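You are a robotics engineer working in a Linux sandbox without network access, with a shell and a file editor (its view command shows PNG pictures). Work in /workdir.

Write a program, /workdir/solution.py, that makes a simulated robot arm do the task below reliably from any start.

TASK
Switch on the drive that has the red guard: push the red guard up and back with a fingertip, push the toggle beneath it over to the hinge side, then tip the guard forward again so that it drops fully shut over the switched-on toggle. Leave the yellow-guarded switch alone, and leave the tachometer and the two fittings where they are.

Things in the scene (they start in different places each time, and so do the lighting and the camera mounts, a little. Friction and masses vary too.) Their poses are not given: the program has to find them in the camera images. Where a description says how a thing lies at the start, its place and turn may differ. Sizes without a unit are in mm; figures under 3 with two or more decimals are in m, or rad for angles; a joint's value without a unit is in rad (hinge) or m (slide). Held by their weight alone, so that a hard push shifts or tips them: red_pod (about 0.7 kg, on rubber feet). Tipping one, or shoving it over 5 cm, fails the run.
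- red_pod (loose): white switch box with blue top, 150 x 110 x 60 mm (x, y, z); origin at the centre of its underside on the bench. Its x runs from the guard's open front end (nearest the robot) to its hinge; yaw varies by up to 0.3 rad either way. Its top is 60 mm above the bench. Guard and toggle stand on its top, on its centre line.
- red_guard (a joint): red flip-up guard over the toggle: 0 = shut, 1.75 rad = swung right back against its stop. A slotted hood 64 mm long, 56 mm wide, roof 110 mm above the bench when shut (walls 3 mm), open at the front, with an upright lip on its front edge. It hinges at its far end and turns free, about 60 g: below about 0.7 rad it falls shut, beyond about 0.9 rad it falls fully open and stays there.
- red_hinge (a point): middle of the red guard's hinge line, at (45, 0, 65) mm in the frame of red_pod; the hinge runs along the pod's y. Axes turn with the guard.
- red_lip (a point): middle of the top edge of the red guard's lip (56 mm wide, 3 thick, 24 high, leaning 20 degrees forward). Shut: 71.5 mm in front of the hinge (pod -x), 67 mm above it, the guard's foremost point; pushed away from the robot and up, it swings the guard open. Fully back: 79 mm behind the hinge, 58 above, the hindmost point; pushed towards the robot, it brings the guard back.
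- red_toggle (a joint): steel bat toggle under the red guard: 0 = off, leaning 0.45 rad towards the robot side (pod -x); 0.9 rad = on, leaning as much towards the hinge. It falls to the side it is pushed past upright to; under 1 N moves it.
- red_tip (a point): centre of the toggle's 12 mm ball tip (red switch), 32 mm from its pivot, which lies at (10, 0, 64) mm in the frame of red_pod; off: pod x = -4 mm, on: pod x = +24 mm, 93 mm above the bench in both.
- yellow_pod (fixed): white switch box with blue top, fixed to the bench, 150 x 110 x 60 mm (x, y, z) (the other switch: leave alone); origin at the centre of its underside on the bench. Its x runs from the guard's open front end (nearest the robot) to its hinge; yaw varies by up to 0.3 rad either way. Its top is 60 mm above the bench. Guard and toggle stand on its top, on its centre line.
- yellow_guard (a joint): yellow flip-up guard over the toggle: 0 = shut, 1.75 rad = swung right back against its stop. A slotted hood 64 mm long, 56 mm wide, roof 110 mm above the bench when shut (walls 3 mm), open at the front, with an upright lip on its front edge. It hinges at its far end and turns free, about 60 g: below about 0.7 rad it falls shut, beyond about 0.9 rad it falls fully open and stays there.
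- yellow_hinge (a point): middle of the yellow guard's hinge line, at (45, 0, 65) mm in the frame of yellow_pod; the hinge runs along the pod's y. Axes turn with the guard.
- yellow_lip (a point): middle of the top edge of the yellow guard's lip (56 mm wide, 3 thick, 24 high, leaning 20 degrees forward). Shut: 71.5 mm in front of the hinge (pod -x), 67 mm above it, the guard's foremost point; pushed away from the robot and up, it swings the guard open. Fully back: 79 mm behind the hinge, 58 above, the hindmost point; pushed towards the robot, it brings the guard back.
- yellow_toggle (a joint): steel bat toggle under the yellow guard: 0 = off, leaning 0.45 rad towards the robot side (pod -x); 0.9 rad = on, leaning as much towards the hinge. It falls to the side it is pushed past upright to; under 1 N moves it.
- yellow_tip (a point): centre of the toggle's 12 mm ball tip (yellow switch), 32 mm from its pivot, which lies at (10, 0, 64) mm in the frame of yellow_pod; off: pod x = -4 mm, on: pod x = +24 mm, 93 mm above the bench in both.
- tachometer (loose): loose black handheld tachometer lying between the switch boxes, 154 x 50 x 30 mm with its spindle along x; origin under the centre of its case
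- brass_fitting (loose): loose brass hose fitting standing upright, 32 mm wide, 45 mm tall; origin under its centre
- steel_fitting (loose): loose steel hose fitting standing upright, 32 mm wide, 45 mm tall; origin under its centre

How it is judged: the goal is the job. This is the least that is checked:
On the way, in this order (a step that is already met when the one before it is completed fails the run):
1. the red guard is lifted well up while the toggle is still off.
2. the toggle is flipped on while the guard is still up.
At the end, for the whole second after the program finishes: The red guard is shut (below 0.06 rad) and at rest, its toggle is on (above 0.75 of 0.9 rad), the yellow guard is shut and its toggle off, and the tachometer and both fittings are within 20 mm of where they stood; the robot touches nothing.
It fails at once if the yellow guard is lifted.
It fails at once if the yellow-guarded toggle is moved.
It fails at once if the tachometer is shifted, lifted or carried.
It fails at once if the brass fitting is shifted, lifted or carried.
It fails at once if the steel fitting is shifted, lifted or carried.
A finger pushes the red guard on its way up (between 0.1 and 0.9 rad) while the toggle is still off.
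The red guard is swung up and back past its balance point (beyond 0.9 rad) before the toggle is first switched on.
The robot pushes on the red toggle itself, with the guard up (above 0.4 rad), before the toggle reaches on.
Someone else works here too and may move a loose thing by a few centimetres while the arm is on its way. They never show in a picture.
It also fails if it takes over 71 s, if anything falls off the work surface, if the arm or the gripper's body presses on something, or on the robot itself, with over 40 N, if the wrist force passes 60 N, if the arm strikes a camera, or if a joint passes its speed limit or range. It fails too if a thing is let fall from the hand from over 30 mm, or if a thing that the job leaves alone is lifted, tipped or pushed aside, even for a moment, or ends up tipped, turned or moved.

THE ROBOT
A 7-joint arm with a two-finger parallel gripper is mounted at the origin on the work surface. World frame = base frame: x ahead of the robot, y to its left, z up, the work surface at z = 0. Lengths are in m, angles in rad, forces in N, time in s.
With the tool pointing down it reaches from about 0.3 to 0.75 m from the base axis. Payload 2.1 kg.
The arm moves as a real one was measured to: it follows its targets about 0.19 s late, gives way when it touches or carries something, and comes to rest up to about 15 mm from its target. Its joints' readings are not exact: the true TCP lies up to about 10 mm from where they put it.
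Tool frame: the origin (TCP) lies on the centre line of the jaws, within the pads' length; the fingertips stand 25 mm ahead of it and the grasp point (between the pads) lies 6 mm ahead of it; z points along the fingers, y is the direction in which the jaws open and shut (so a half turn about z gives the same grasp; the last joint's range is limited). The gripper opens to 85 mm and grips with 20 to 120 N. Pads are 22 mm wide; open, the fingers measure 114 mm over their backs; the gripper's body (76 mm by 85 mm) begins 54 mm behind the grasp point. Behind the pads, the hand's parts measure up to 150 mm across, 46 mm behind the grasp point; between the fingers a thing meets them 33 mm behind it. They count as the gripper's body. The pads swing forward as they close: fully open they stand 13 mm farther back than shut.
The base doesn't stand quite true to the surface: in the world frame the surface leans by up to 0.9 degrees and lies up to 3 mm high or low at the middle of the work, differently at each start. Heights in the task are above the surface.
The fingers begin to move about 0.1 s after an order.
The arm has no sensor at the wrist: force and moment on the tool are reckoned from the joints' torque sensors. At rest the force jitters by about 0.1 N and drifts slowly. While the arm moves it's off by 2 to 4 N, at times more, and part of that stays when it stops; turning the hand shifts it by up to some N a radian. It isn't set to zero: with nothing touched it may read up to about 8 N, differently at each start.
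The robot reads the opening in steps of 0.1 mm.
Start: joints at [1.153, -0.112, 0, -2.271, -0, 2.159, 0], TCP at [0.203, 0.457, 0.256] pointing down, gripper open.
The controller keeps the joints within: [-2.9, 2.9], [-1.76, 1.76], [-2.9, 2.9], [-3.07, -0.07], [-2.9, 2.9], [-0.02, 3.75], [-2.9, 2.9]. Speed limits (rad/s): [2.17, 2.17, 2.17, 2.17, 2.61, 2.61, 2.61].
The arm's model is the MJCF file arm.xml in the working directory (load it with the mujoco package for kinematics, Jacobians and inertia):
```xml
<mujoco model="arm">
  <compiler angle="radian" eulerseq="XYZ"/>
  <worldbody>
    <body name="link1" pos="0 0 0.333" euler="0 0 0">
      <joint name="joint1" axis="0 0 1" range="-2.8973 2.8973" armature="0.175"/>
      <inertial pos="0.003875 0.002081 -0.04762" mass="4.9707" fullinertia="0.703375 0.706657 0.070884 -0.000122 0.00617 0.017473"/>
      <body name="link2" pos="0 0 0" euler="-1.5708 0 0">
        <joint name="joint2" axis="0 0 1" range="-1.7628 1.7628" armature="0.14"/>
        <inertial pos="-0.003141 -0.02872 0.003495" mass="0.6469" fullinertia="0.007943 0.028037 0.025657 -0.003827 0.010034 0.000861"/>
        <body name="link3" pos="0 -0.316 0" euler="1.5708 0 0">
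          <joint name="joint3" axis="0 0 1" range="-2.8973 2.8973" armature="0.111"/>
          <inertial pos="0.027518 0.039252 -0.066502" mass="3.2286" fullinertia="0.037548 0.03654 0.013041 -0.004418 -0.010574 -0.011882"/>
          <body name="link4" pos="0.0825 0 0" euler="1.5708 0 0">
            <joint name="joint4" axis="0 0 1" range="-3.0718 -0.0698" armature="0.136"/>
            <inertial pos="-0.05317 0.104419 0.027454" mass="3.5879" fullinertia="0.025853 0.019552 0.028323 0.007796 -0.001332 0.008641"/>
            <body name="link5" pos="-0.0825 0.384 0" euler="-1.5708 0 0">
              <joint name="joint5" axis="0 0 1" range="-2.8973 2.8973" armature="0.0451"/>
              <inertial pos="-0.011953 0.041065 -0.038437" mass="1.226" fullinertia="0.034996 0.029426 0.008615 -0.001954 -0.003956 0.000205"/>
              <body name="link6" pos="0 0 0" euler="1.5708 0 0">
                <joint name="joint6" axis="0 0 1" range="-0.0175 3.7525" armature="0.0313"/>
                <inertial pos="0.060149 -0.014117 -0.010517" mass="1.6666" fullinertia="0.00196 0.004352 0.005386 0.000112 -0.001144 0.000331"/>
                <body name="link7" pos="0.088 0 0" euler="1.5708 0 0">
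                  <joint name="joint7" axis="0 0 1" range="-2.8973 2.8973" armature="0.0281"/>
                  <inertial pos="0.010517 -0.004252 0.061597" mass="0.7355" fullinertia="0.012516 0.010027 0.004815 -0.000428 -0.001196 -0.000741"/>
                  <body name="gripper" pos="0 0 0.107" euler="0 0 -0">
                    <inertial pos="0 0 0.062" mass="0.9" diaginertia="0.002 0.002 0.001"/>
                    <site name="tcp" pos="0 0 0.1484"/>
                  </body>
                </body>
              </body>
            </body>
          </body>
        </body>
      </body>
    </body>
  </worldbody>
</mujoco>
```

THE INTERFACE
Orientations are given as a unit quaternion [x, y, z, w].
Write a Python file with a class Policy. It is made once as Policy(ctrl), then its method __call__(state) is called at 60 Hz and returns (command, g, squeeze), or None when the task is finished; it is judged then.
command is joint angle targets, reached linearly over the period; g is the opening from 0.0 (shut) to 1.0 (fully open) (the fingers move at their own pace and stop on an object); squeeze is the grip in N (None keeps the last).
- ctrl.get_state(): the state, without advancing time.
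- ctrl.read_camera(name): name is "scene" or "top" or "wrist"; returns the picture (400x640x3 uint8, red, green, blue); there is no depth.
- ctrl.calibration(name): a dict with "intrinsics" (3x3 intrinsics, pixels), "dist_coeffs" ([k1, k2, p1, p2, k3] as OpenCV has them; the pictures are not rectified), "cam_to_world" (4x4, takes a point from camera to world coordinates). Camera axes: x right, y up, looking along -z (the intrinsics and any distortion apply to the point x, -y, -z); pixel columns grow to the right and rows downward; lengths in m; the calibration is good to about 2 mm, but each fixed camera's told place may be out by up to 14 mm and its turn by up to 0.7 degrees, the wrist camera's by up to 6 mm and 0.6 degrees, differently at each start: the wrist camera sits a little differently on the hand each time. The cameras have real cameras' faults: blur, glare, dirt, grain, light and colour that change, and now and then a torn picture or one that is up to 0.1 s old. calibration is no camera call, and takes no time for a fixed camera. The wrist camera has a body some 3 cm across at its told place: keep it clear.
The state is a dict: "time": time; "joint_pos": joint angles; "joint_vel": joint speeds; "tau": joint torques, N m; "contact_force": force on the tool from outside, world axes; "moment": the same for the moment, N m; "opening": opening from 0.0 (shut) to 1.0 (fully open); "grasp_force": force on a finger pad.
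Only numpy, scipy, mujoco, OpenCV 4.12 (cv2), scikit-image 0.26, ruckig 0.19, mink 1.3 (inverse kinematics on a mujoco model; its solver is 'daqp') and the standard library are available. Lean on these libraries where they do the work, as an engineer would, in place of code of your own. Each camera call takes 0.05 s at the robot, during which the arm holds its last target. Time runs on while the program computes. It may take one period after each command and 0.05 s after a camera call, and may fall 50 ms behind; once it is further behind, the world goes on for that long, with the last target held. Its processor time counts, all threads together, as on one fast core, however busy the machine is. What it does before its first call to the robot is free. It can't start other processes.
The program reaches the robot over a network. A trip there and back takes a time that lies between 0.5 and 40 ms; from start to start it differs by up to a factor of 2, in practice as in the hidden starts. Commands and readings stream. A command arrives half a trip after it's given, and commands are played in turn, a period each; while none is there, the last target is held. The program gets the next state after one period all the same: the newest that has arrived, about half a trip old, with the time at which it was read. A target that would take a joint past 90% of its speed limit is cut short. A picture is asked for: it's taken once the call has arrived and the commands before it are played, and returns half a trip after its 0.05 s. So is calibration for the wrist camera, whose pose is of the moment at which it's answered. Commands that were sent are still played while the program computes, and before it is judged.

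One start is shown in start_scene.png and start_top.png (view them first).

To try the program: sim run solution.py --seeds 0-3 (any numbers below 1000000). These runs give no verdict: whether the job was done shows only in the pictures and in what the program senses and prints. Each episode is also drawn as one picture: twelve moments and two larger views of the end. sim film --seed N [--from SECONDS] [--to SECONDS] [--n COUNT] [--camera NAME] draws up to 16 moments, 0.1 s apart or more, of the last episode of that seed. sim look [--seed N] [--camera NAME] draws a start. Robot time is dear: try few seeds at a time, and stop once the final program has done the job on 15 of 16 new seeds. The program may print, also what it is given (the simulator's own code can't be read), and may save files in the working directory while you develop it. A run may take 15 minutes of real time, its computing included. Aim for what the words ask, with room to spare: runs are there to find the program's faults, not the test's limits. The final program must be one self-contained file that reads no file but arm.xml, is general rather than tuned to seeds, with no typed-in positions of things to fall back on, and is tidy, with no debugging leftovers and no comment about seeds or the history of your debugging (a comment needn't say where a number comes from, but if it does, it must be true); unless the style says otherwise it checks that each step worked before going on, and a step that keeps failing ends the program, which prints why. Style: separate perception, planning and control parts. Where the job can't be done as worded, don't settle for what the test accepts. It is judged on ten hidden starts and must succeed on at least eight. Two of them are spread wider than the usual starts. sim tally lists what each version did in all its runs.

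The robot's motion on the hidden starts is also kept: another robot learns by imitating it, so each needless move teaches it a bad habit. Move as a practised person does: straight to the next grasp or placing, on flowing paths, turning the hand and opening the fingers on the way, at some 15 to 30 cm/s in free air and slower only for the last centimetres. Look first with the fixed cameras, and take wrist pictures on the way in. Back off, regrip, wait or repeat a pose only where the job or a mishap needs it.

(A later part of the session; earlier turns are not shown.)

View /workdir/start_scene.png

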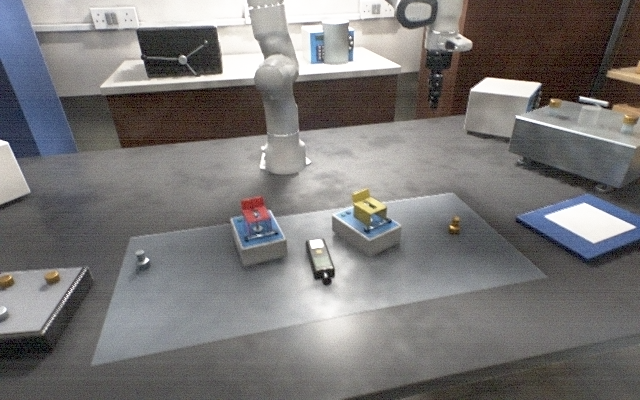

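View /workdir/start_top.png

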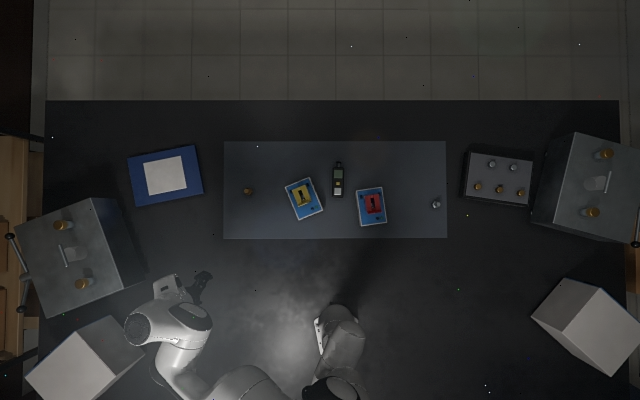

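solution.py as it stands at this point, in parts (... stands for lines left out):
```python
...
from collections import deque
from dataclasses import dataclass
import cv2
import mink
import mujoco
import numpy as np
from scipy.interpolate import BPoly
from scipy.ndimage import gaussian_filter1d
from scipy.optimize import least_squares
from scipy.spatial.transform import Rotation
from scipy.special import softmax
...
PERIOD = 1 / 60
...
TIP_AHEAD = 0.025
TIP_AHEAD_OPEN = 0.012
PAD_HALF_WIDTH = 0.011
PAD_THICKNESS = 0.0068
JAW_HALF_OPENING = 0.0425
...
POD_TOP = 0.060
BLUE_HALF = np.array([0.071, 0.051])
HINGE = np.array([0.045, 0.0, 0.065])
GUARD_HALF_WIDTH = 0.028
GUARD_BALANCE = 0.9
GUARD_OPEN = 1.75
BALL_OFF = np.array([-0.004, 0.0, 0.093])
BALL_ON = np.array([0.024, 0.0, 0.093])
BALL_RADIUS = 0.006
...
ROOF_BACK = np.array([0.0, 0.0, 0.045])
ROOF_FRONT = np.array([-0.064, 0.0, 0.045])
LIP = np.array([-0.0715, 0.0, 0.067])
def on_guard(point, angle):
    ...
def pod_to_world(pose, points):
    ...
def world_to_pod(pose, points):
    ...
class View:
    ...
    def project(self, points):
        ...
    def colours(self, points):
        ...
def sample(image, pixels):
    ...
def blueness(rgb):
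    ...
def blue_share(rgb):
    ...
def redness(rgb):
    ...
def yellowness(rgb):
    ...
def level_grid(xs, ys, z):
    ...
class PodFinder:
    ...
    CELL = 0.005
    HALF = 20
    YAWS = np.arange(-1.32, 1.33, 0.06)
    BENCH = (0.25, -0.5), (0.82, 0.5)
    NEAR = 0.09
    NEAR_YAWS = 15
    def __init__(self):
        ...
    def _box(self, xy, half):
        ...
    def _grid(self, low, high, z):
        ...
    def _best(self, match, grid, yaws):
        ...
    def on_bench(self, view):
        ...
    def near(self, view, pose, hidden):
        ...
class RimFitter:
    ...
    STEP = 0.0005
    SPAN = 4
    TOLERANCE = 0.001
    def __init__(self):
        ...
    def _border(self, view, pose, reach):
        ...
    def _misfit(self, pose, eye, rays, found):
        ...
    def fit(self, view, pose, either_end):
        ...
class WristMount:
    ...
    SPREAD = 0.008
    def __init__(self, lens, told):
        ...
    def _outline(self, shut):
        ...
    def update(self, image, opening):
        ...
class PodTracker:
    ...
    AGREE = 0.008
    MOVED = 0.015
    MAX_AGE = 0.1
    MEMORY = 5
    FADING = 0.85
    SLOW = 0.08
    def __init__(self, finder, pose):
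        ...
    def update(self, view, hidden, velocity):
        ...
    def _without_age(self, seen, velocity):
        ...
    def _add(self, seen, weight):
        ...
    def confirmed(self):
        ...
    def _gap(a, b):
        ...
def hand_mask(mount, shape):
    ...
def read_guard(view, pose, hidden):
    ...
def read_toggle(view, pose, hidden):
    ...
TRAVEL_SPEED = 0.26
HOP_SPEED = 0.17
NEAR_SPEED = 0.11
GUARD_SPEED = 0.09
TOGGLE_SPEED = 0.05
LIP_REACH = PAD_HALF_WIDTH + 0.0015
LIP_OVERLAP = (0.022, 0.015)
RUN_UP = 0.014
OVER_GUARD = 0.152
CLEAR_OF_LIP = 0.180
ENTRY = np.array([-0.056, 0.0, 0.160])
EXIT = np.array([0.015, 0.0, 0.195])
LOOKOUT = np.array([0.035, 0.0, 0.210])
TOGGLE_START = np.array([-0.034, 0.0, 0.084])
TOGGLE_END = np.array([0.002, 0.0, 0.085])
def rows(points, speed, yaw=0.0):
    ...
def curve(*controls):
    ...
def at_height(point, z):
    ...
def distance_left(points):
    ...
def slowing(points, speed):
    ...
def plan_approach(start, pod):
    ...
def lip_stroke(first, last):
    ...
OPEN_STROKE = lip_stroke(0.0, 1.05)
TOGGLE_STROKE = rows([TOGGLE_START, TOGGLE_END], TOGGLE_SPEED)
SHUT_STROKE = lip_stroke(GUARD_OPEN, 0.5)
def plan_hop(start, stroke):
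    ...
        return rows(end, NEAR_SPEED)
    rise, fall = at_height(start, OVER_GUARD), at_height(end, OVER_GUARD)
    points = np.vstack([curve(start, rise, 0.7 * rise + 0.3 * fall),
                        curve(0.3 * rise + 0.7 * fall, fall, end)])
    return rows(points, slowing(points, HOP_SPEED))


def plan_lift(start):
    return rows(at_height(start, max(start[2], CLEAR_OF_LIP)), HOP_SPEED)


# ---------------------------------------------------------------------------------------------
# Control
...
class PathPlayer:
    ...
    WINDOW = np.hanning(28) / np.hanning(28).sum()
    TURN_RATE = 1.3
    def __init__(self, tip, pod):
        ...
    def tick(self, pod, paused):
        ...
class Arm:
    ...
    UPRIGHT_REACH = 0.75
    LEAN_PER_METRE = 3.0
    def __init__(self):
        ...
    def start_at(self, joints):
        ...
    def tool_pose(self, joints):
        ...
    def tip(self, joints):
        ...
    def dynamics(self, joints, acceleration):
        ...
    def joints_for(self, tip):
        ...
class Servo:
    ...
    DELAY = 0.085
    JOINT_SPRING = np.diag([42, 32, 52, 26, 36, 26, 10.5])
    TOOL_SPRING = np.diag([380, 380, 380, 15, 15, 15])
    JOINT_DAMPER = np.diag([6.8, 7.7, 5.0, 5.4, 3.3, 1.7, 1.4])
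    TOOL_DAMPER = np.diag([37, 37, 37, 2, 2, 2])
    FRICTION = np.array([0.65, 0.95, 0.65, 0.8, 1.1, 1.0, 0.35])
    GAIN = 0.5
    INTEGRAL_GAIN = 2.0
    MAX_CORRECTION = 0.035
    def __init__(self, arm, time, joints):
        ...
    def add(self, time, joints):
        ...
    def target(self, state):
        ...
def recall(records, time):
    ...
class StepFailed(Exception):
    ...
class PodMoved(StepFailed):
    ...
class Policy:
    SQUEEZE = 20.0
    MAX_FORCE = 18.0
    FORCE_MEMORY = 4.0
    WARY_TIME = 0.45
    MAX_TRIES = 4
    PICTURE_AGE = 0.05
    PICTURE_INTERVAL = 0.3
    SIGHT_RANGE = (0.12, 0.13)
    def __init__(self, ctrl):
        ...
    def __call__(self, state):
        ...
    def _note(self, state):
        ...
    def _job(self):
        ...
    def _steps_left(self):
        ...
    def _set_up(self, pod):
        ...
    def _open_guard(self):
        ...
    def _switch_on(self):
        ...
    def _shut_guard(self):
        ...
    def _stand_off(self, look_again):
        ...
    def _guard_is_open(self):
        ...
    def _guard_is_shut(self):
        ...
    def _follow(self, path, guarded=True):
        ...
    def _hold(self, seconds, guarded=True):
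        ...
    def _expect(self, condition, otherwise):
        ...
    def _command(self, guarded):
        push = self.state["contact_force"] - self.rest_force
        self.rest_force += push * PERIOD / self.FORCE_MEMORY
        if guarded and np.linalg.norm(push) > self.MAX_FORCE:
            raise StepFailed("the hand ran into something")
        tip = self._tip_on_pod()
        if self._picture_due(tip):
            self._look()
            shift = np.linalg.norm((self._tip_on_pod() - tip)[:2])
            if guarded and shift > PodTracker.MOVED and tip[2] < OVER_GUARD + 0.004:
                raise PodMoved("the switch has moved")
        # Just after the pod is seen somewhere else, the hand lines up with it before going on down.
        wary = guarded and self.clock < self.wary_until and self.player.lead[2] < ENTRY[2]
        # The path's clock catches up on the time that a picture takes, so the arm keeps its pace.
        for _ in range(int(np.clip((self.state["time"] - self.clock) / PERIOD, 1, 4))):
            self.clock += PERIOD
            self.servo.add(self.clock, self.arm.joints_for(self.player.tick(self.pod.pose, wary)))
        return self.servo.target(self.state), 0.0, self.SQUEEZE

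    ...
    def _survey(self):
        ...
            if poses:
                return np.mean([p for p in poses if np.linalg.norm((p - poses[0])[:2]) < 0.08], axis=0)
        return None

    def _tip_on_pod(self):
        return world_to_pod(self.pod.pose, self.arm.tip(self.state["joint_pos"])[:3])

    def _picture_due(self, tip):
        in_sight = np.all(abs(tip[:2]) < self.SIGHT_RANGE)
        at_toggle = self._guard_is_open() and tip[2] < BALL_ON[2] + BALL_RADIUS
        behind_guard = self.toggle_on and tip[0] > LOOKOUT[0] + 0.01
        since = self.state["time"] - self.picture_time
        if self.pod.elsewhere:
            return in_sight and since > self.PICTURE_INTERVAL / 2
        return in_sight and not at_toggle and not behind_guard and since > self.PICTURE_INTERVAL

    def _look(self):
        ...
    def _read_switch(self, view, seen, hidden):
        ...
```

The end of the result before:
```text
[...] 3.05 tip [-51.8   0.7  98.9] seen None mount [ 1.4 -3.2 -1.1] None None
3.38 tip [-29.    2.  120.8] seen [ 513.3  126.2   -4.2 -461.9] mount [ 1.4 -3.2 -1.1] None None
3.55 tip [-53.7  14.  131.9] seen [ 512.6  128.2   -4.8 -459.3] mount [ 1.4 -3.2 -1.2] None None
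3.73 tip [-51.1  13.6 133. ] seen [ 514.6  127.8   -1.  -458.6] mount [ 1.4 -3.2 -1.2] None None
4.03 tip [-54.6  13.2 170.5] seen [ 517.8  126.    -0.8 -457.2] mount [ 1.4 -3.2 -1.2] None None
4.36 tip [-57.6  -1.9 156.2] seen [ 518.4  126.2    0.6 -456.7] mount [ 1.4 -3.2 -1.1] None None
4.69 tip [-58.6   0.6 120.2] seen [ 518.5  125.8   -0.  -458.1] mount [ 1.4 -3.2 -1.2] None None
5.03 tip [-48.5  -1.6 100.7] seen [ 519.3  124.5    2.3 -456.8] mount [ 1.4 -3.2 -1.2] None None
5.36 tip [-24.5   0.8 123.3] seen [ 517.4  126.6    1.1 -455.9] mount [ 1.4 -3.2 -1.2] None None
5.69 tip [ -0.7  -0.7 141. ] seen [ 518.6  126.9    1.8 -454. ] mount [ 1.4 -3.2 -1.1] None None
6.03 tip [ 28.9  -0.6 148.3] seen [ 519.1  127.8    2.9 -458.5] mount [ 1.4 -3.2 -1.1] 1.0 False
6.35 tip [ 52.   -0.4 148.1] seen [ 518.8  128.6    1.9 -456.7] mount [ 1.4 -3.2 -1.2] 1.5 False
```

```bash
cd /workdir; python - <<'E'
s=open('solution.py').read()
def rep(a,b):
    global s
    assert a in s,a
    s=s.replace(a,b)
rep("and tip[2] < OVER_GUARD + 0.004:","and not free_to_shift(self._tip_on_pod(), self.player.lead):")
rep('''def plan_lift(start):''','''def free_to_shift(tip, lead):
    """Whether the fingers stay above the guard, or in front of it, on their way to the lead point."""
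    in_front = on_guard(LIP, 0)[0] - LIP_REACH - RUN_UP / 2
    return min(tip[2], lead[2]) > OVER_GUARD + 0.003 or max(tip[0], lead[0]) < in_front


def plan_lift(start):''')
rep('''            shift = np.linalg.norm((self._tip_on_pod() - tip)[:2])
            if guarded and shift > PodTracker.MOVED and not free_to_shift(self._tip_on_pod(), self.player.lead):''','''            tip, before = self._tip_on_pod(), tip
            moved = np.linalg.norm((tip - before)[:2]) > PodTracker.MOVED
            if guarded and moved and not free_to_shift(tip, self.player.lead):''')
# the jump must be the pod's, not the hand's own travel during the picture
rep('''        tip = self._tip_on_pod()
        if self._picture_due(tip):
            self._look()
            tip, before = self._tip_on_pod(), tip
            moved = np.linalg.norm((tip - before)[:2]) > PodTracker.MOVED
            if guarded and moved and not free_to_shift(tip, self.player.lead):''','''        if self._picture_due():
            before = self.pod.pose
            self._look()
            moved = np.linalg.norm((self.pod.pose - before)[:2]) > PodTracker.MOVED
            if guarded and moved and not free_to_shift(self._tip_on_pod(), self.player.lead):''')
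rep("    def _picture_due(self, tip):\n","    def _picture_due(self):\n        tip = self._tip_on_pod()\n")
open('solution.py','w').write(s)
i=open('inj.py').read(); i=i[i.index('\nimport pickle'):].replace("[-.03,.03,0]","[.04,.02,0]").replace("<.125","<.18"); open('inj.py','w').write(s+i)
E
sim run inj.py --seeds 23 | tee out.txt; python show.py data/run_84795.pkl | head -9; cat solution.py
```

```text
seed 23: ran (12.79 s, 0.21 s of it while the program computed)
  peaks (forces smoothed over 0.04 s; joint_speed as a share of its limit): {'wrist_N': 2.84, 'joint_speed': 0.28}
  printed:
    At 2.8 s: the switch has moved.
    Done: the toggle is on and the red guard is shut.
    data/run_84795.pkl
seed 23 drawn, picture: /workdir/pics/film_25_23.png
1 run
2.12 tip [-118.8   -2.8  230.7] seen [ 587.3  142.1   -8.5 -650.3] mount [-2.4  0.   6. ] 0.5 None
2.46 tip [-65.5  -2.  197.7] seen [ 587.   144.2   -6.3 -651.2] mount [-2.4  0.   5.8] 0.0 None
2.79 tip [-34.3  40.8 154.6] seen [ 544.8  125.4   -3.  -646.1] mount [-2.4  0.   5.9] 0.0 None
2.97 tip [-34.4  40.3 143.3] seen [ 545.   125.7   -1.7 -641.9] mount [-2.4  0.   5.9] 0.0 None
3.29 tip [-42.4  27.6 185.8] seen [ 542.8  124.2   -3.2 -644.9] mount [-2.5  0.   6. ] 0.0 None
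3.62 tip [-59.7  -2.6 161.1] seen [ 547.5  124.6   -2.7 -645.4] mount [-2.4  0.   5.9] 0.0 None
3.94 tip [-55.7   1.4 123.9] seen [ 546.6  124.4   -2.4 -649.5] mount [-2.4  0.   5.9] 0.0 None
4.28 tip [-52.3  -1.4  98.1] seen [ 546.2  124.4    0.  -645.3] mount [-2.4  0.   5.9] 0.0 None
4.61 tip [-29.1   0.5 119. ] seen [ 545.9  125.4   -1.  -647.7] mount [-2.4  0.   5.9] 0.0 None
"""Open the red guard, switch on the toggle beneath it and drop the guard shut again.

The shut fingers are used as one fingertip, in three strokes along the red pod's centre line.
  Perception  finds the pod with a fixed camera, then follows it with the wrist camera, which
              also reads the guard and the toggle.
  Planning    lays out each stroke in the pod's frame as a smooth, timed path.
  Control     makes the soft, late arm follow that path.
  Policy      runs the strokes and checks each one's result on the way into the next.
Lengths are in m, angles in rad; a pod's pose is (x, y, z, yaw).
"""
from collections import deque
from dataclasses import dataclass

import cv2
import mink
import mujoco
import numpy as np
from scipy.interpolate import BPoly
from scipy.ndimage import gaussian_filter1d
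from scipy.optimize import least_squares
from scipy.spatial.transform import Rotation
from scipy.special import softmax

cv2.setNumThreads(1)

PERIOD = 1 / 60

# The hand, in the tool frame.
TIP_AHEAD = 0.025
TIP_AHEAD_OPEN = 0.012
PAD_HALF_WIDTH = 0.011
PAD_THICKNESS = 0.0068
JAW_HALF_OPENING = 0.0425

# A switch, in its pod's frame.
POD_TOP = 0.060
BLUE_HALF = np.array([0.071, 0.051])
HINGE = np.array([0.045, 0.0, 0.065])
GUARD_HALF_WIDTH = 0.028
GUARD_BALANCE = 0.9
GUARD_OPEN = 1.75
BALL_OFF = np.array([-0.004, 0.0, 0.093])
BALL_ON = np.array([0.024, 0.0, 0.093])
BALL_RADIUS = 0.006

# Points of the shut guard, from its hinge.
ROOF_BACK = np.array([0.0, 0.0, 0.045])
ROOF_FRONT = np.array([-0.064, 0.0, 0.045])
LIP = np.array([-0.0715, 0.0, 0.067])


def on_guard(point, angle):
    """Where a point of the guard is in the pod's frame when the guard stands at an angle."""
    return HINGE + Rotation.from_rotvec([0, angle, 0]).apply(point)


def pod_to_world(pose, points):
    return Rotation.from_rotvec([0, 0, pose[3]]).apply(points) + pose[:3]


def world_to_pod(pose, points):
    return Rotation.from_rotvec([0, 0, -pose[3]]).apply(points - pose[:3])


# ---------------------------------------------------------------------------------------------
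# Perception
# ---------------------------------------------------------------------------------------------

@dataclass
class View:
    """A picture, with the lens and the pose of the camera that took it."""
    image: np.ndarray
    lens: dict
    pose: np.ndarray

    def project(self, points):
        local = (points - self.pose[:3, 3]) @ self.pose[:3, :3] * [1, -1, -1]
        pixels, _ = cv2.projectPoints(local.reshape(-1, 3), np.zeros(3), np.zeros(3),
                                      self.lens["intrinsics"], self.lens["dist_coeffs"])
        return pixels.reshape(*points.shape[:-1], 2).astype(np.float32)

    def colours(self, points):
        """The colours seen at a 2-D array of points; black outside the picture."""
        return sample(self.image, self.project(points)).astype(np.float32)


def sample(image, pixels):
    return cv2.remap(image, pixels, None, cv2.INTER_LINEAR)


def blueness(rgb):
    return np.maximum(rgb[..., 2] - rgb[..., 0], 0)


def blue_share(rgb):
    return blueness(rgb) / (rgb[..., 2] + 20)


def redness(rgb):
    return np.maximum(rgb[..., 0] - rgb[..., 1] - abs(rgb[..., 1] - rgb[..., 2]), 0)


def yellowness(rgb):
    return np.maximum(np.minimum(rgb[..., 0], rgb[..., 1]) - rgb[..., 2], 0)


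def level_grid(xs, ys, z):
    x, y = np.meshgrid(xs, ys, indexing="ij")
    return np.dstack([x, y, np.full_like(x, z)])


class PodFinder:
    """Rough pose of the red pod, by matching its plan against a picture redrawn as from above."""
    CELL = 0.005
    HALF = 20
    YAWS = np.arange(-1.32, 1.33, 0.06)
    BENCH = (0.25, -0.5), (0.82, 0.5)
    NEAR = 0.09
    NEAR_YAWS = 15

    def __init__(self):
        ticks = np.arange(-self.HALF, self.HALF + 1) * self.CELL
        grid = level_grid(ticks, ticks, 0.0)
        front, back = HINGE[0] + LIP[0], HINGE[0]
        self.tops, self.plans = [], []
        for yaw in self.YAWS:
            xy = world_to_pod(np.array([0, 0, 0, yaw]), grid.reshape(-1, 3)).reshape(grid.shape)[..., :2]
            top = self._box(xy, BLUE_HALF)
            roof = self._box(xy - [(front + back) / 2, 0], [(back - front) / 2, GUARD_HALF_WIDTH])
            self.tops.append(top)
            self.plans.append(np.dstack([top * (1 - roof), roof]))

    def _box(self, xy, half):
        return np.clip((half - abs(xy)) / self.CELL + 0.5, 0, 1).prod(axis=2).astype(np.float32)

    def _grid(self, low, high, z):
        margin = self.HALF * self.CELL
        return level_grid(*(np.arange(a - margin, b + margin, self.CELL) for a, b in zip(low, high)), z)

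    def _best(self, match, grid, yaws):
        k, i, j = np.unravel_index(match.argmax(), match.shape)
        return np.r_[grid[i + self.HALF, j + self.HALF] - [0, 0, POD_TOP], yaws[k]]

    def on_bench(self, view):
        """Where a fixed camera sees a red roof over a blue top, or None."""
        grid = self._grid(*self.BENCH, POD_TOP)
        roof = view.colours(self._grid(*self.BENCH, HINGE[2] + ROOF_BACK[2]))
        seen = np.dstack([blueness(view.colours(grid)), redness(roof) - yellowness(roof)])
        match = np.array([cv2.matchTemplate(seen, plan, cv2.TM_CCOEFF_NORMED) for plan in self.plans])
        inner = slice(self.HALF, -self.HALF)
        match *= cv2.blur(seen[..., 1], (11, 11))[inner, inner] > 8
        return self._best(match, grid, self.YAWS) if match.max() > 0.5 else None

    def near(self, view, pose, hidden):
        """The pose close to this one at which the top covers the most blue and the least bench."""
        grid = self._grid(pose[:2] - self.NEAR, pose[:2] + self.NEAR, pose[2] + POD_TOP)
        pixels = view.project(grid)
        rgb = sample(cv2.blur(view.image, (3, 3)), pixels).astype(np.float32)
        counts = (sample(np.uint8(~hidden), pixels) > 0) & (redness(rgb) < 0.25 * (rgb[..., 0] + 20))
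        if counts.sum() < 100:
            return pose
        bench, top = np.percentile(blueness(rgb)[counts], [40, 98])
        seen = np.clip(4 * (blueness(rgb) - bench) / (top - bench + 1) - 1.5, -1, 1) * counts
        turns = np.argsort(abs(self.YAWS - pose[3]))[:self.NEAR_YAWS]
        match = np.array([cv2.matchTemplate(np.float32(seen), self.tops[k], cv2.TM_CCORR) for k in turns])
        return self._best(match, grid, self.YAWS[turns])


class RimFitter:
    """Exact pose of a pod in a wrist picture, from the border of its blue top and white rim."""
    STEP = 0.0005
    SPAN = 4
    TOLERANCE = 0.001

    def __init__(self):
        along = np.linspace(-0.9, 0.9, 24)
        beside_pin = np.outer([-1, 1], np.linspace(0.7, 0.92, 12)).ravel()  # the hinge pin looks like rim
        unit = ([[-1, s, 1] for s in along] + [[1, s, 1] for s in beside_pin]
                + [[s, -1, 1] for s in along] + [[s, 1, 1] for s in along])
        self.points = np.array(unit) * np.r_[BLUE_HALF, POD_TOP]
        self.side = np.repeat(np.arange(4), len(along))
        self.normals = np.array([[-1.0, 0, 0], [1, 0, 0], [0, -1, 0], [0, 1, 0]])[self.side]

    def _border(self, view, pose, reach):
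        """World points at which blue turns to white, and which model points they belong to."""
        offsets = np.arange(-reach - 0.004, reach + 0.004, self.STEP)
        lines = self.points[:, None] + offsets[:, None] * self.normals[:, None]
        rgb = view.colours(pod_to_world(pose, lines.reshape(-1, 3)).reshape(lines.shape))
        rise = gaussian_filter1d(rgb.min(axis=2), 1.5, axis=1, order=1)
        smooth = gaussian_filter1d(rgb, 1.5, axis=1)
        inside, outside = smooth[:, :-2 * self.SPAN], smooth[:, 2 * self.SPAN:]
        blue_in, blue_out = blue_share(inside), blue_share(outside)
        fading = np.maximum(blue_in - blue_out, 0) / (blue_in + 0.05)
        no_darker = outside[..., 1] > 0.93 * inside[..., 1]
        score = rise[:, self.SPAN:-self.SPAN] * fading ** 2 * no_darker
        best = score.max(axis=1)
        found = np.flatnonzero(best > max(0.2, 0.15 * np.percentile(best, 85)))
        window = score[found].argmax(axis=1)[:, None] + np.arange(2 * self.SPAN + 1)
        weight = np.maximum(rise[found[:, None], window], 0) ** 2
        offset = (offsets[window] * weight).sum(axis=1) / weight.sum(axis=1)
        return pod_to_world(pose, self.points[found] + offset[:, None] * self.normals[found]), found

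    def _misfit(self, pose, eye, rays, found):
        hits = eye + rays * ((pose[2] + POD_TOP - eye[2]) / rays[:, 2:])
        return ((world_to_pod(pose, hits) - self.points[found]) * self.normals[found]).sum(axis=1)

    def fit(self, view, pose, either_end):
        """Refine a pose; None unless both long sides and the front (or either) end agree with it."""
        eye = view.pose[:3, 3]
        for reach in (0.016, 0.004):
            border, found = self._border(view, pose, reach)
            if len(found) < 24:
                return None
            result = least_squares(self._misfit, pose, args=(eye, border - eye, found),
                                   loss="soft_l1", f_scale=0.0004, x_scale=[1, 1, 1, 10], max_nfev=20)
            pose = result.x
        good = abs(result.fun) < self.TOLERANCE
        front, back, right, left = np.bincount(self.side[found[good]], minlength=4)
        front_cut_off = view.project(pod_to_world(pose, self.points[self.side == 0]))[:, 1].min() < 8
        end = max(front, back) if either_end and front_cut_off else front
        if good.mean() < 0.75 or min(right, left) < 5 or end < 10 or abs(pose[2]) > 0.04:
            return None
        return pose


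class WristMount:
    """The wrist camera's place on the hand, corrected by where it sees the finger pads' edges."""
    SPREAD = 0.008

    def __init__(self, lens, told):
        ticks = np.arange(-self.SPREAD, self.SPREAD + 1e-6, 0.0008)
        shifts = np.stack(np.meshgrid(ticks, ticks, ticks), axis=-1).reshape(-1, 3)
        self.shifts = shifts[np.linalg.norm(shifts, axis=1) <= self.SPREAD]
        self.prior = -0.1 * (self.shifts ** 2).sum(axis=1) / self.SPREAD ** 2
        self.told = View(None, lens, told)
        self.pose = told.copy()
        self.outlines = [self._outline(shut) for shut in (False, True)]
        self.votes = np.zeros((2, len(self.shifts)))

    def _outline(self, shut):
        """Pixels on the pads' outline for each trial shift, and the outline's normals there."""
        w, t = PAD_HALF_WIDTH, PAD_THICKNESS
        if shut:
            corners = np.array([[-w, t, -0.012], [-w, t, 0], [-w, 0, 0]]) + [0, 0, TIP_AHEAD]
        else:
            corners = np.array([[-w, t, -0.012], [-w, t, 0], [-w, 0, 0], [w, 0, 0], [w, 0, -0.02]])
            corners += [0, JAW_HALF_OPENING, TIP_AHEAD_OPEN]
        edges = np.array([np.linspace(a, b, 6)[1:-1] * [1, side, 1]
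                          for side in (1, -1) for a, b in zip(corners, corners[1:])])
        along = np.gradient(self.told.project(edges), axis=1).reshape(-1, 2)
        normals = along[:, ::-1] * [1, -1] / np.linalg.norm(along, axis=1, keepdims=True)
        return self.told.project(edges.reshape(-1, 3) - self.shifts[:, None]), normals

    def update(self, image, opening):
        if 0.005 < opening < 0.99:
            return
        shut = int(opening < 0.5)
        pixels, normals = self.outlines[shut]
        grey = cv2.GaussianBlur(cv2.cvtColor(image, cv2.COLOR_RGB2GRAY).astype(np.float32), (0, 0), 1.0)
        gradient = np.dstack([cv2.Sobel(grey, -1, 1, 0), cv2.Sobel(grey, -1, 0, 1)])
        across = abs((sample(gradient, pixels) * normals).sum(axis=2))
        self.votes[shut] += np.sqrt(across).mean(axis=1)
        score = self.prior + sum(votes / max(votes.max(), 1.0) for votes in self.votes)
        self.pose[:3, 3] = self.told.pose[:3, 3] + softmax(score / 0.02) @ self.shifts


class PodTracker:
    """The pod's pose as a median of wrist sightings, in which recent and slow ones count most."""
    AGREE = 0.008
    MOVED = 0.015
    MAX_AGE = 0.1
    MEMORY = 5
    FADING = 0.85
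    SLOW = 0.08

    def __init__(self, finder, pose):
        self.finder = finder
        self.fitter = RimFitter()
        self.pose = pose
        self.sightings = []
        self.weights = []
        self.elsewhere = False

    def update(self, view, hidden, velocity):
        """Take in a picture from the moving wrist; returns the pod's pose in it, or None."""
        seen = self.fitter.fit(view, self.pose, either_end=bool(self.sightings))
        if seen is None:
            seen = self.fitter.fit(view, self.finder.near(view, self.pose, hidden), either_end=False)
        if seen is None:
            return None
        self._add(self._without_age(seen, velocity), 1 / (self.SLOW ** 2 + velocity @ velocity))
        return seen

    def _without_age(self, seen, velocity):
        """A stale picture shows the pod shifted along the hand's motion: take that shift out."""
        if not self.sightings:
            return seen
        age = np.clip((seen - self.pose)[:3] @ velocity / (velocity @ velocity + 1e-6), 0, self.MAX_AGE)
        return seen - np.r_[age * velocity, 0]

    def _add(self, seen, weight):
        was_elsewhere = self.elsewhere
        self.elsewhere = bool(self.sightings) and self._gap(seen, self.pose) > self.MOVED
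        keep = 1 if was_elsewhere and self.elsewhere else self.MEMORY - 1
        self.sightings = self.sightings[-keep:] + [seen]
        self.weights = [self.FADING * w for w in self.weights[-keep:]] + [weight]
        self.pose = np.quantile(self.sightings, 0.5, axis=0, weights=self.weights, method="inverted_cdf")

    def confirmed(self):
        latest = list(self.sightings)[-2:]
        return len(latest) == 2 and all(self._gap(seen, self.pose) < self.AGREE for seen in latest)

    @staticmethod
    def _gap(a, b):
        return np.linalg.norm((a - b) * [1, 1, 1, 0.1])
< truncated lines 333-488 >
...-----------------------------

class PathPlayer:
    """Runs a lead point along the planned rows; a moving average of it is the arm's reference.

    The average rounds off corners, starts, stops and corrections of the pod's pose alike.
    """
    WINDOW = np.hanning(28) / np.hanning(28).sum()
    TURN_RATE = 1.3

    def __init__(self, tip, pod):
        self.lead = np.r_[world_to_pod(pod, tip[:3]), tip[3] - pod[3]]
        self.queue = deque()
        self.trail = deque([tip] * len(self.WINDOW), maxlen=len(self.WINDOW))

    def tick(self, pod, paused):
        """Go on by one period; returns the reference (x, y, z, yaw) in the world."""
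        time_left = 0 if paused else PERIOD
        while self.queue and time_left > 0:
            step, speed = self.queue[0][:4] - self.lead, self.queue[0][4]
            needed = max(np.linalg.norm(step[:3]) / speed, abs(step[3]) / self.TURN_RATE, 1e-9)
            self.lead = self.lead + step * min(1, time_left / needed)
            if needed <= time_left:
                self.queue.popleft()
            time_left -= needed
        self.trail.append(np.r_[pod_to_world(pod, self.lead[:3]), self.lead[3] + pod[3]])
        return self.WINDOW @ np.array(self.trail)


class Arm:
    """Kinematics and inertia of the arm."""
    UPRIGHT_REACH = 0.75
    LEAN_PER_METRE = 3.0

    def __init__(self):
        self.model = mujoco.MjModel.from_xml_path("arm.xml")
        self.data = mujoco.MjData(self.model)
        self.solution = mink.Configuration(self.model)
        self.tool_task = mink.FrameTask("tcp", "site", position_cost=1.0, orientation_cost=0.3)
        self.posture_task = mink.PostureTask(self.model, cost=[1e-3, 1e-3, 0.05, 1e-3, 1e-3, 1e-3, 1e-3])
        self.limits = [mink.ConfigurationLimit(self.model)]

    def start_at(self, joints):
        self.solution.update(joints)
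        self.posture_task.set_target(joints)

    def tool_pose(self, joints):
        self.data.qpos[:] = joints
        mujoco.mj_kinematics(self.model, self.data)
        pose = np.eye(4)
        pose[:3, :3] = self.data.site("tcp").xmat.reshape(3, 3)
        pose[:3, 3] = self.data.site("tcp").xpos
        return pose

    def tip(self, joints):
        """The fingertips' (x, y, z, yaw)."""
        pose = self.tool_pose(joints)
        return np.r_[pose[:3, 3] + TIP_AHEAD * pose[:3, 2], np.arctan2(pose[1, 0], pose[0, 0])]

    def dynamics(self, joints, acceleration):
        """The tool's Jacobian, and the torque that an acceleration takes."""
        self.data.qpos[:] = joints
        mujoco.mj_forward(self.model, self.data)
        jacobian, torque = np.zeros((6, 7)), np.zeros(7)
        mujoco.mj_jacSite(self.model, self.data, jacobian[:3], jacobian[3:], self.model.site("tcp").id)
        mujoco.mj_mulM(self.model, self.data, torque, acceleration)
        return jacobian, torque

    def joints_for(self, tip):
        """Joints for a nearby (x, y, z, yaw): fingers down, or leaning outwards at the end of reach."""
        radius = np.linalg.norm(tip[:2])
        lean = self.LEAN_PER_METRE * 0.01 * np.logaddexp(0, (radius - self.UPRIGHT_REACH) / 0.01)
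        turn = (Rotation.from_rotvec(lean / radius * np.array([tip[1], -tip[0], 0]))
                * Rotation.from_euler("xz", [np.pi, tip[3]])).as_matrix()
        self.tool_task.set_target(mink.SE3.from_rotation_and_translation(
            mink.SO3.from_matrix(turn), tip[:3] - TIP_AHEAD * turn[:, 2]))
        velocity = mink.solve_ik(self.solution, [self.tool_task, self.posture_task], PERIOD, "daqp",
                                 damping=1e-5, limits=self.limits)
        self.solution.integrate_inplace(velocity, PERIOD)
        return self.solution.q


class Servo:
    """Joint targets under which the arm follows the reference closely, a fixed time late.

    The arm acts as a damped spring, in its joints and at its tool, working against friction
    (figures fitted to its motion in free air). The target is set ahead by the stretch that the
    motion needs, and a bounded PI term takes up the rest.
    """
    DELAY = 0.085
    JOINT_SPRING = np.diag([42, 32, 52, 26, 36, 26, 10.5])
    TOOL_SPRING = np.diag([380, 380, 380, 15, 15, 15])
    JOINT_DAMPER = np.diag([6.8, 7.7, 5.0, 5.4, 3.3, 1.7, 1.4])
    TOOL_DAMPER = np.diag([37, 37, 37, 2, 2, 2])
    FRICTION = np.array([0.65, 0.95, 0.65, 0.8, 1.1, 1.0, 0.35])
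    GAIN = 0.5
    INTEGRAL_GAIN = 2.0
    MAX_CORRECTION = 0.035

    def __init__(self, arm, time, joints):
        self.arm = arm
        self.references = deque([np.r_[time - n * PERIOD, joints] for n in (2, 1, 0)], maxlen=30)
        self.integral = np.zeros(7)

    def add(self, time, joints):
        self.references.append(np.r_[time, joints])

    def target(self, state):
        older, old, joints = (self.references[i][1:] for i in (-3, -2, -1))
        speed = (joints - old) / PERIOD
        acceleration = (joints - 2 * old + older) / PERIOD ** 2
        jacobian, torque = self.arm.dynamics(joints, acceleration)
        torque += (self.JOINT_DAMPER + jacobian.T @ self.TOOL_DAMPER @ jacobian) @ speed
        torque += self.FRICTION * np.tanh(speed / 0.02)
        stretch = np.linalg.solve(self.JOINT_SPRING + jacobian.T @ self.TOOL_SPRING @ jacobian, torque)
        bound = self.MAX_CORRECTION
        error = np.clip(recall(self.references, state["time"] - self.DELAY) - state["joint_pos"], -bound, bound)
        self.integral = np.clip(self.integral + self.INTEGRAL_GAIN * PERIOD * error, -bound, bound)
        return joints + stretch + self.GAIN * error + self.integral


def recall(records, time):
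    """Interpolate rows of (time, values...)."""
    times, *columns = np.array(records).T
    return np.array([np.interp(time, times, column) for column in columns])


# ---------------------------------------------------------------------------------------------
# The job
# ---------------------------------------------------------------------------------------------

class StepFailed(Exception):
    """A step did not have its effect."""


class PodMoved(StepFailed):
    """The pod is not where it was, and the fingers are too low to follow it sideways."""


class Policy:
    SQUEEZE = 20.0
    MAX_FORCE = 18.0
    FORCE_MEMORY = 4.0
    WARY_TIME = 0.45
    MAX_TRIES = 4
    PICTURE_AGE = 0.05
    PICTURE_INTERVAL = 0.3
    SIGHT_RANGE = (0.12, 0.13)

    def __init__(self, ctrl):
        self.ctrl = ctrl
        self.arm = Arm()
        self.finder = PodFinder()
        self.history = deque(maxlen=20)
        self.picture_time = -np.inf
        self.wary_until = -np.inf
        self.guard_angle = None
        self.toggle_on = None
        self.job = self._job()

    def __call__(self, state):
        self._note(state)
        return next(self.job, None)

    def _note(self, state):
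        self.state = state
        self.history.append(np.r_[state["time"], state["joint_pos"]])

    def _job(self):
        pod = self._survey()
        if pod is None:
            print("Stopped: neither fixed camera shows the red switch.")
            return
        self._set_up(pod)
        steps = [self._open_guard, self._switch_on, self._shut_guard]
        for _ in range(self.MAX_TRIES):
            try:
                for step in steps:
                    yield from step()
                print("Done: the toggle is on and the red guard is shut.")
                return
            except StepFailed as failure:
                reason = failure
                print(f"At {self.state['time']:.1f} s: {reason}.")
            yield from self._stand_off(look_again=not isinstance(reason, PodMoved))
            steps = self._steps_left()
        print(f"Stopped after {self.MAX_TRIES} tries: {reason}.")

    def _steps_left(self):
        if self._guard_is_open():
            return [self._shut_guard] if self.toggle_on else [self._switch_on, self._shut_guard]
        if self._guard_is_shut() and self.toggle_on:
            return []
        return [self._open_guard, self._switch_on, self._shut_guard]

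    def _set_up(self, pod):
        lens = self.ctrl.calibration("wrist")
        joints = self.state["joint_pos"]
        self.mount = WristMount(lens, np.linalg.inv(self.arm.tool_pose(joints)) @ lens["cam_to_world"])
        self.mount.update(self.ctrl.read_camera("wrist"), self.state["opening"])
        self._note(self.ctrl.get_state())
        self.clock = self.state["time"]
        self.rest_force = np.array(self.state["contact_force"])
        self.arm.start_at(joints)
        self.pod = PodTracker(self.finder, pod)
        self.player = PathPlayer(self.arm.tip(joints), pod)
        self.servo = Servo(self.arm, self.clock, joints)

    # Steps

    def _open_guard(self):
        yield from self._follow(plan_approach(self.player.lead, self.pod.pose))
        yield from self._expect(lambda: self.pod.sightings, "the wrist camera does not find the red switch")
        yield from self._follow(plan_hop(self.player.lead, OPEN_STROKE))
        yield from self._expect(self.pod.confirmed, "the pictures disagree on where the red switch is")
        yield from self._follow(OPEN_STROKE)

    def _switch_on(self):
        hop = plan_hop(self.player.lead, TOGGLE_STROKE)
        over, down = np.array_split(hop, [len(hop) // 2 + 5])
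        yield from self._follow(over)
        yield from self._expect(self._guard_is_open, "the guard is not seen to be open")
        yield from self._follow(down)
        yield from self._follow(TOGGLE_STROKE)
        yield from self._hold(0.2)
        self.toggle_on = None

    def _shut_guard(self):
        yield from self._follow(plan_hop(self.player.lead, SHUT_STROKE))
        if self.toggle_on is False:
            raise StepFailed("the toggle is still off")
        short_of_balance, beyond = np.array_split(SHUT_STROKE, 2)
        yield from self._follow(short_of_balance)
        yield from self._expect(lambda: self.toggle_on, "the toggle is not seen to be on")
        yield from self._follow(beyond)
        yield from self._follow(rows(EXIT, HOP_SPEED))
        yield from self._hold(0.6)
        yield from self._expect(self._guard_is_shut, "the guard is not seen to be shut")

    def _stand_off(self, look_again):
        """After a mishap: lift clear and, if its state is in doubt, look at the whole switch."""
        self.player.queue.clear()
        self.player.lead[:3] = self._tip_on_pod()
        yield from self._follow(plan_lift(self.player.lead), guarded=False)
        if look_again:
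            yield from self._follow(rows(LOOKOUT, HOP_SPEED), guarded=False)
            yield from self._hold(0.8, guarded=False)

    def _guard_is_open(self):
        return self.guard_angle is not None and self.guard_angle > GUARD_BALANCE

    def _guard_is_shut(self):
        return self.guard_angle == 0

    # Moving

    def _follow(self, path, guarded=True):
        self.player.queue.extend(path)
        while self.player.queue:
            yield self._command(guarded)

    def _hold(self, seconds, guarded=True):
        end = self.clock + seconds
        while self.clock < end:
            yield self._command(guarded)

    def _expect(self, condition, otherwise):
        """Go straight on if the pictures have shown this; if not, allow a few more of them."""
        end = self.clock + 1.8
        while not condition():
            if self.clock > end:
                raise StepFailed(otherwise)
            yield self._command(True)

    def _command(self, guarded):
        push = self.state["contact_force"] - self.rest_force
        self.rest_force += push * PERIOD / self.FORCE_MEMORY
        if guarded and np.linalg.norm(push) > self.MAX_FORCE:
            raise StepFailed("the hand ran into something")
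        if self._picture_due():
            before = self.pod.pose
            self._look()
            moved = np.linalg.norm((self.pod.pose - before)[:2]) > PodTracker.MOVED
            if guarded and moved and not free_to_shift(self._tip_on_pod(), self.player.lead):
                raise PodMoved("the switch has moved")
        # Just after the pod is seen somewhere else, the hand lines up with it before going on down.
        wary = guarded and self.clock < self.wary_until and self.player.lead[2] < ENTRY[2]
        # The path's clock catches up on the time that a picture takes, so the arm keeps its pace.
        for _ in range(int(np.clip((self.state["time"] - self.clock) / PERIOD, 1, 4))):
            self.clock += PERIOD
            self.servo.add(self.clock, self.arm.joints_for(self.player.tick(self.pod.pose, wary)))
        return self.servo.target(self.state), 0.0, self.SQUEEZE

    # Looking

    def _survey(self):
        """The red pod's rough pose from the fixed cameras, or None."""
        for _ in range(3):
            poses = []
            for name in ("top", "scene"):
                lens = self.ctrl.calibration(name)
                view = View(self.ctrl.read_camera(name), lens, lens["cam_to_world"])
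                poses.append(self.finder.on_bench(view))
            poses = [pose for pose in poses if pose is not None]
            if poses:
                return np.mean([p for p in poses if np.linalg.norm((p - poses[0])[:2]) < 0.08], axis=0)
        return None

    def _tip_on_pod(self):
        return world_to_pod(self.pod.pose, self.arm.tip(self.state["joint_pos"])[:3])

    def _picture_due(self):
        tip = self._tip_on_pod()
        in_sight = np.all(abs(tip[:2]) < self.SIGHT_RANGE)
        at_toggle = self._guard_is_open() and tip[2] < BALL_ON[2] + BALL_RADIUS
        behind_guard = self.toggle_on and tip[0] > LOOKOUT[0] + 0.01
        since = self.state["time"] - self.picture_time
        if self.pod.elsewhere:
            return in_sight and since > self.PICTURE_INTERVAL / 2
        return in_sight and not at_toggle and not behind_guard and since > self.PICTURE_INTERVAL

    def _look(self):
        image = self.ctrl.read_camera("wrist")
        self._note(self.ctrl.get_state())
        self.picture_time = self.state["time"] - self.PICTURE_AGE
        self.mount.update(image, self.state["opening"])
        hand, before = (self.arm.tool_pose(recall(self.history, self.picture_time - age))
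                        for age in (0, PodTracker.MAX_AGE))
        view = View(image, self.mount.told.lens, hand @ self.mount.pose)
        hidden = hand_mask(self.mount, image.shape[:2])
        seen = self.pod.update(view, hidden, (hand - before)[:3, 3] / PodTracker.MAX_AGE)
        if seen is None:
            return
        self._read_switch(view, seen, hidden)
        if self.pod.elsewhere:
            self.wary_until = self.state["time"] + self.WARY_TIME

    def _read_switch(self, view, seen, hidden):
        angle = read_guard(view, seen, hidden)
        if angle is None:
            return
        self.guard_angle = angle
        on = read_toggle(view, seen, hidden) if self._guard_is_open() else None
        if on is not None:
            self.toggle_on = on
```

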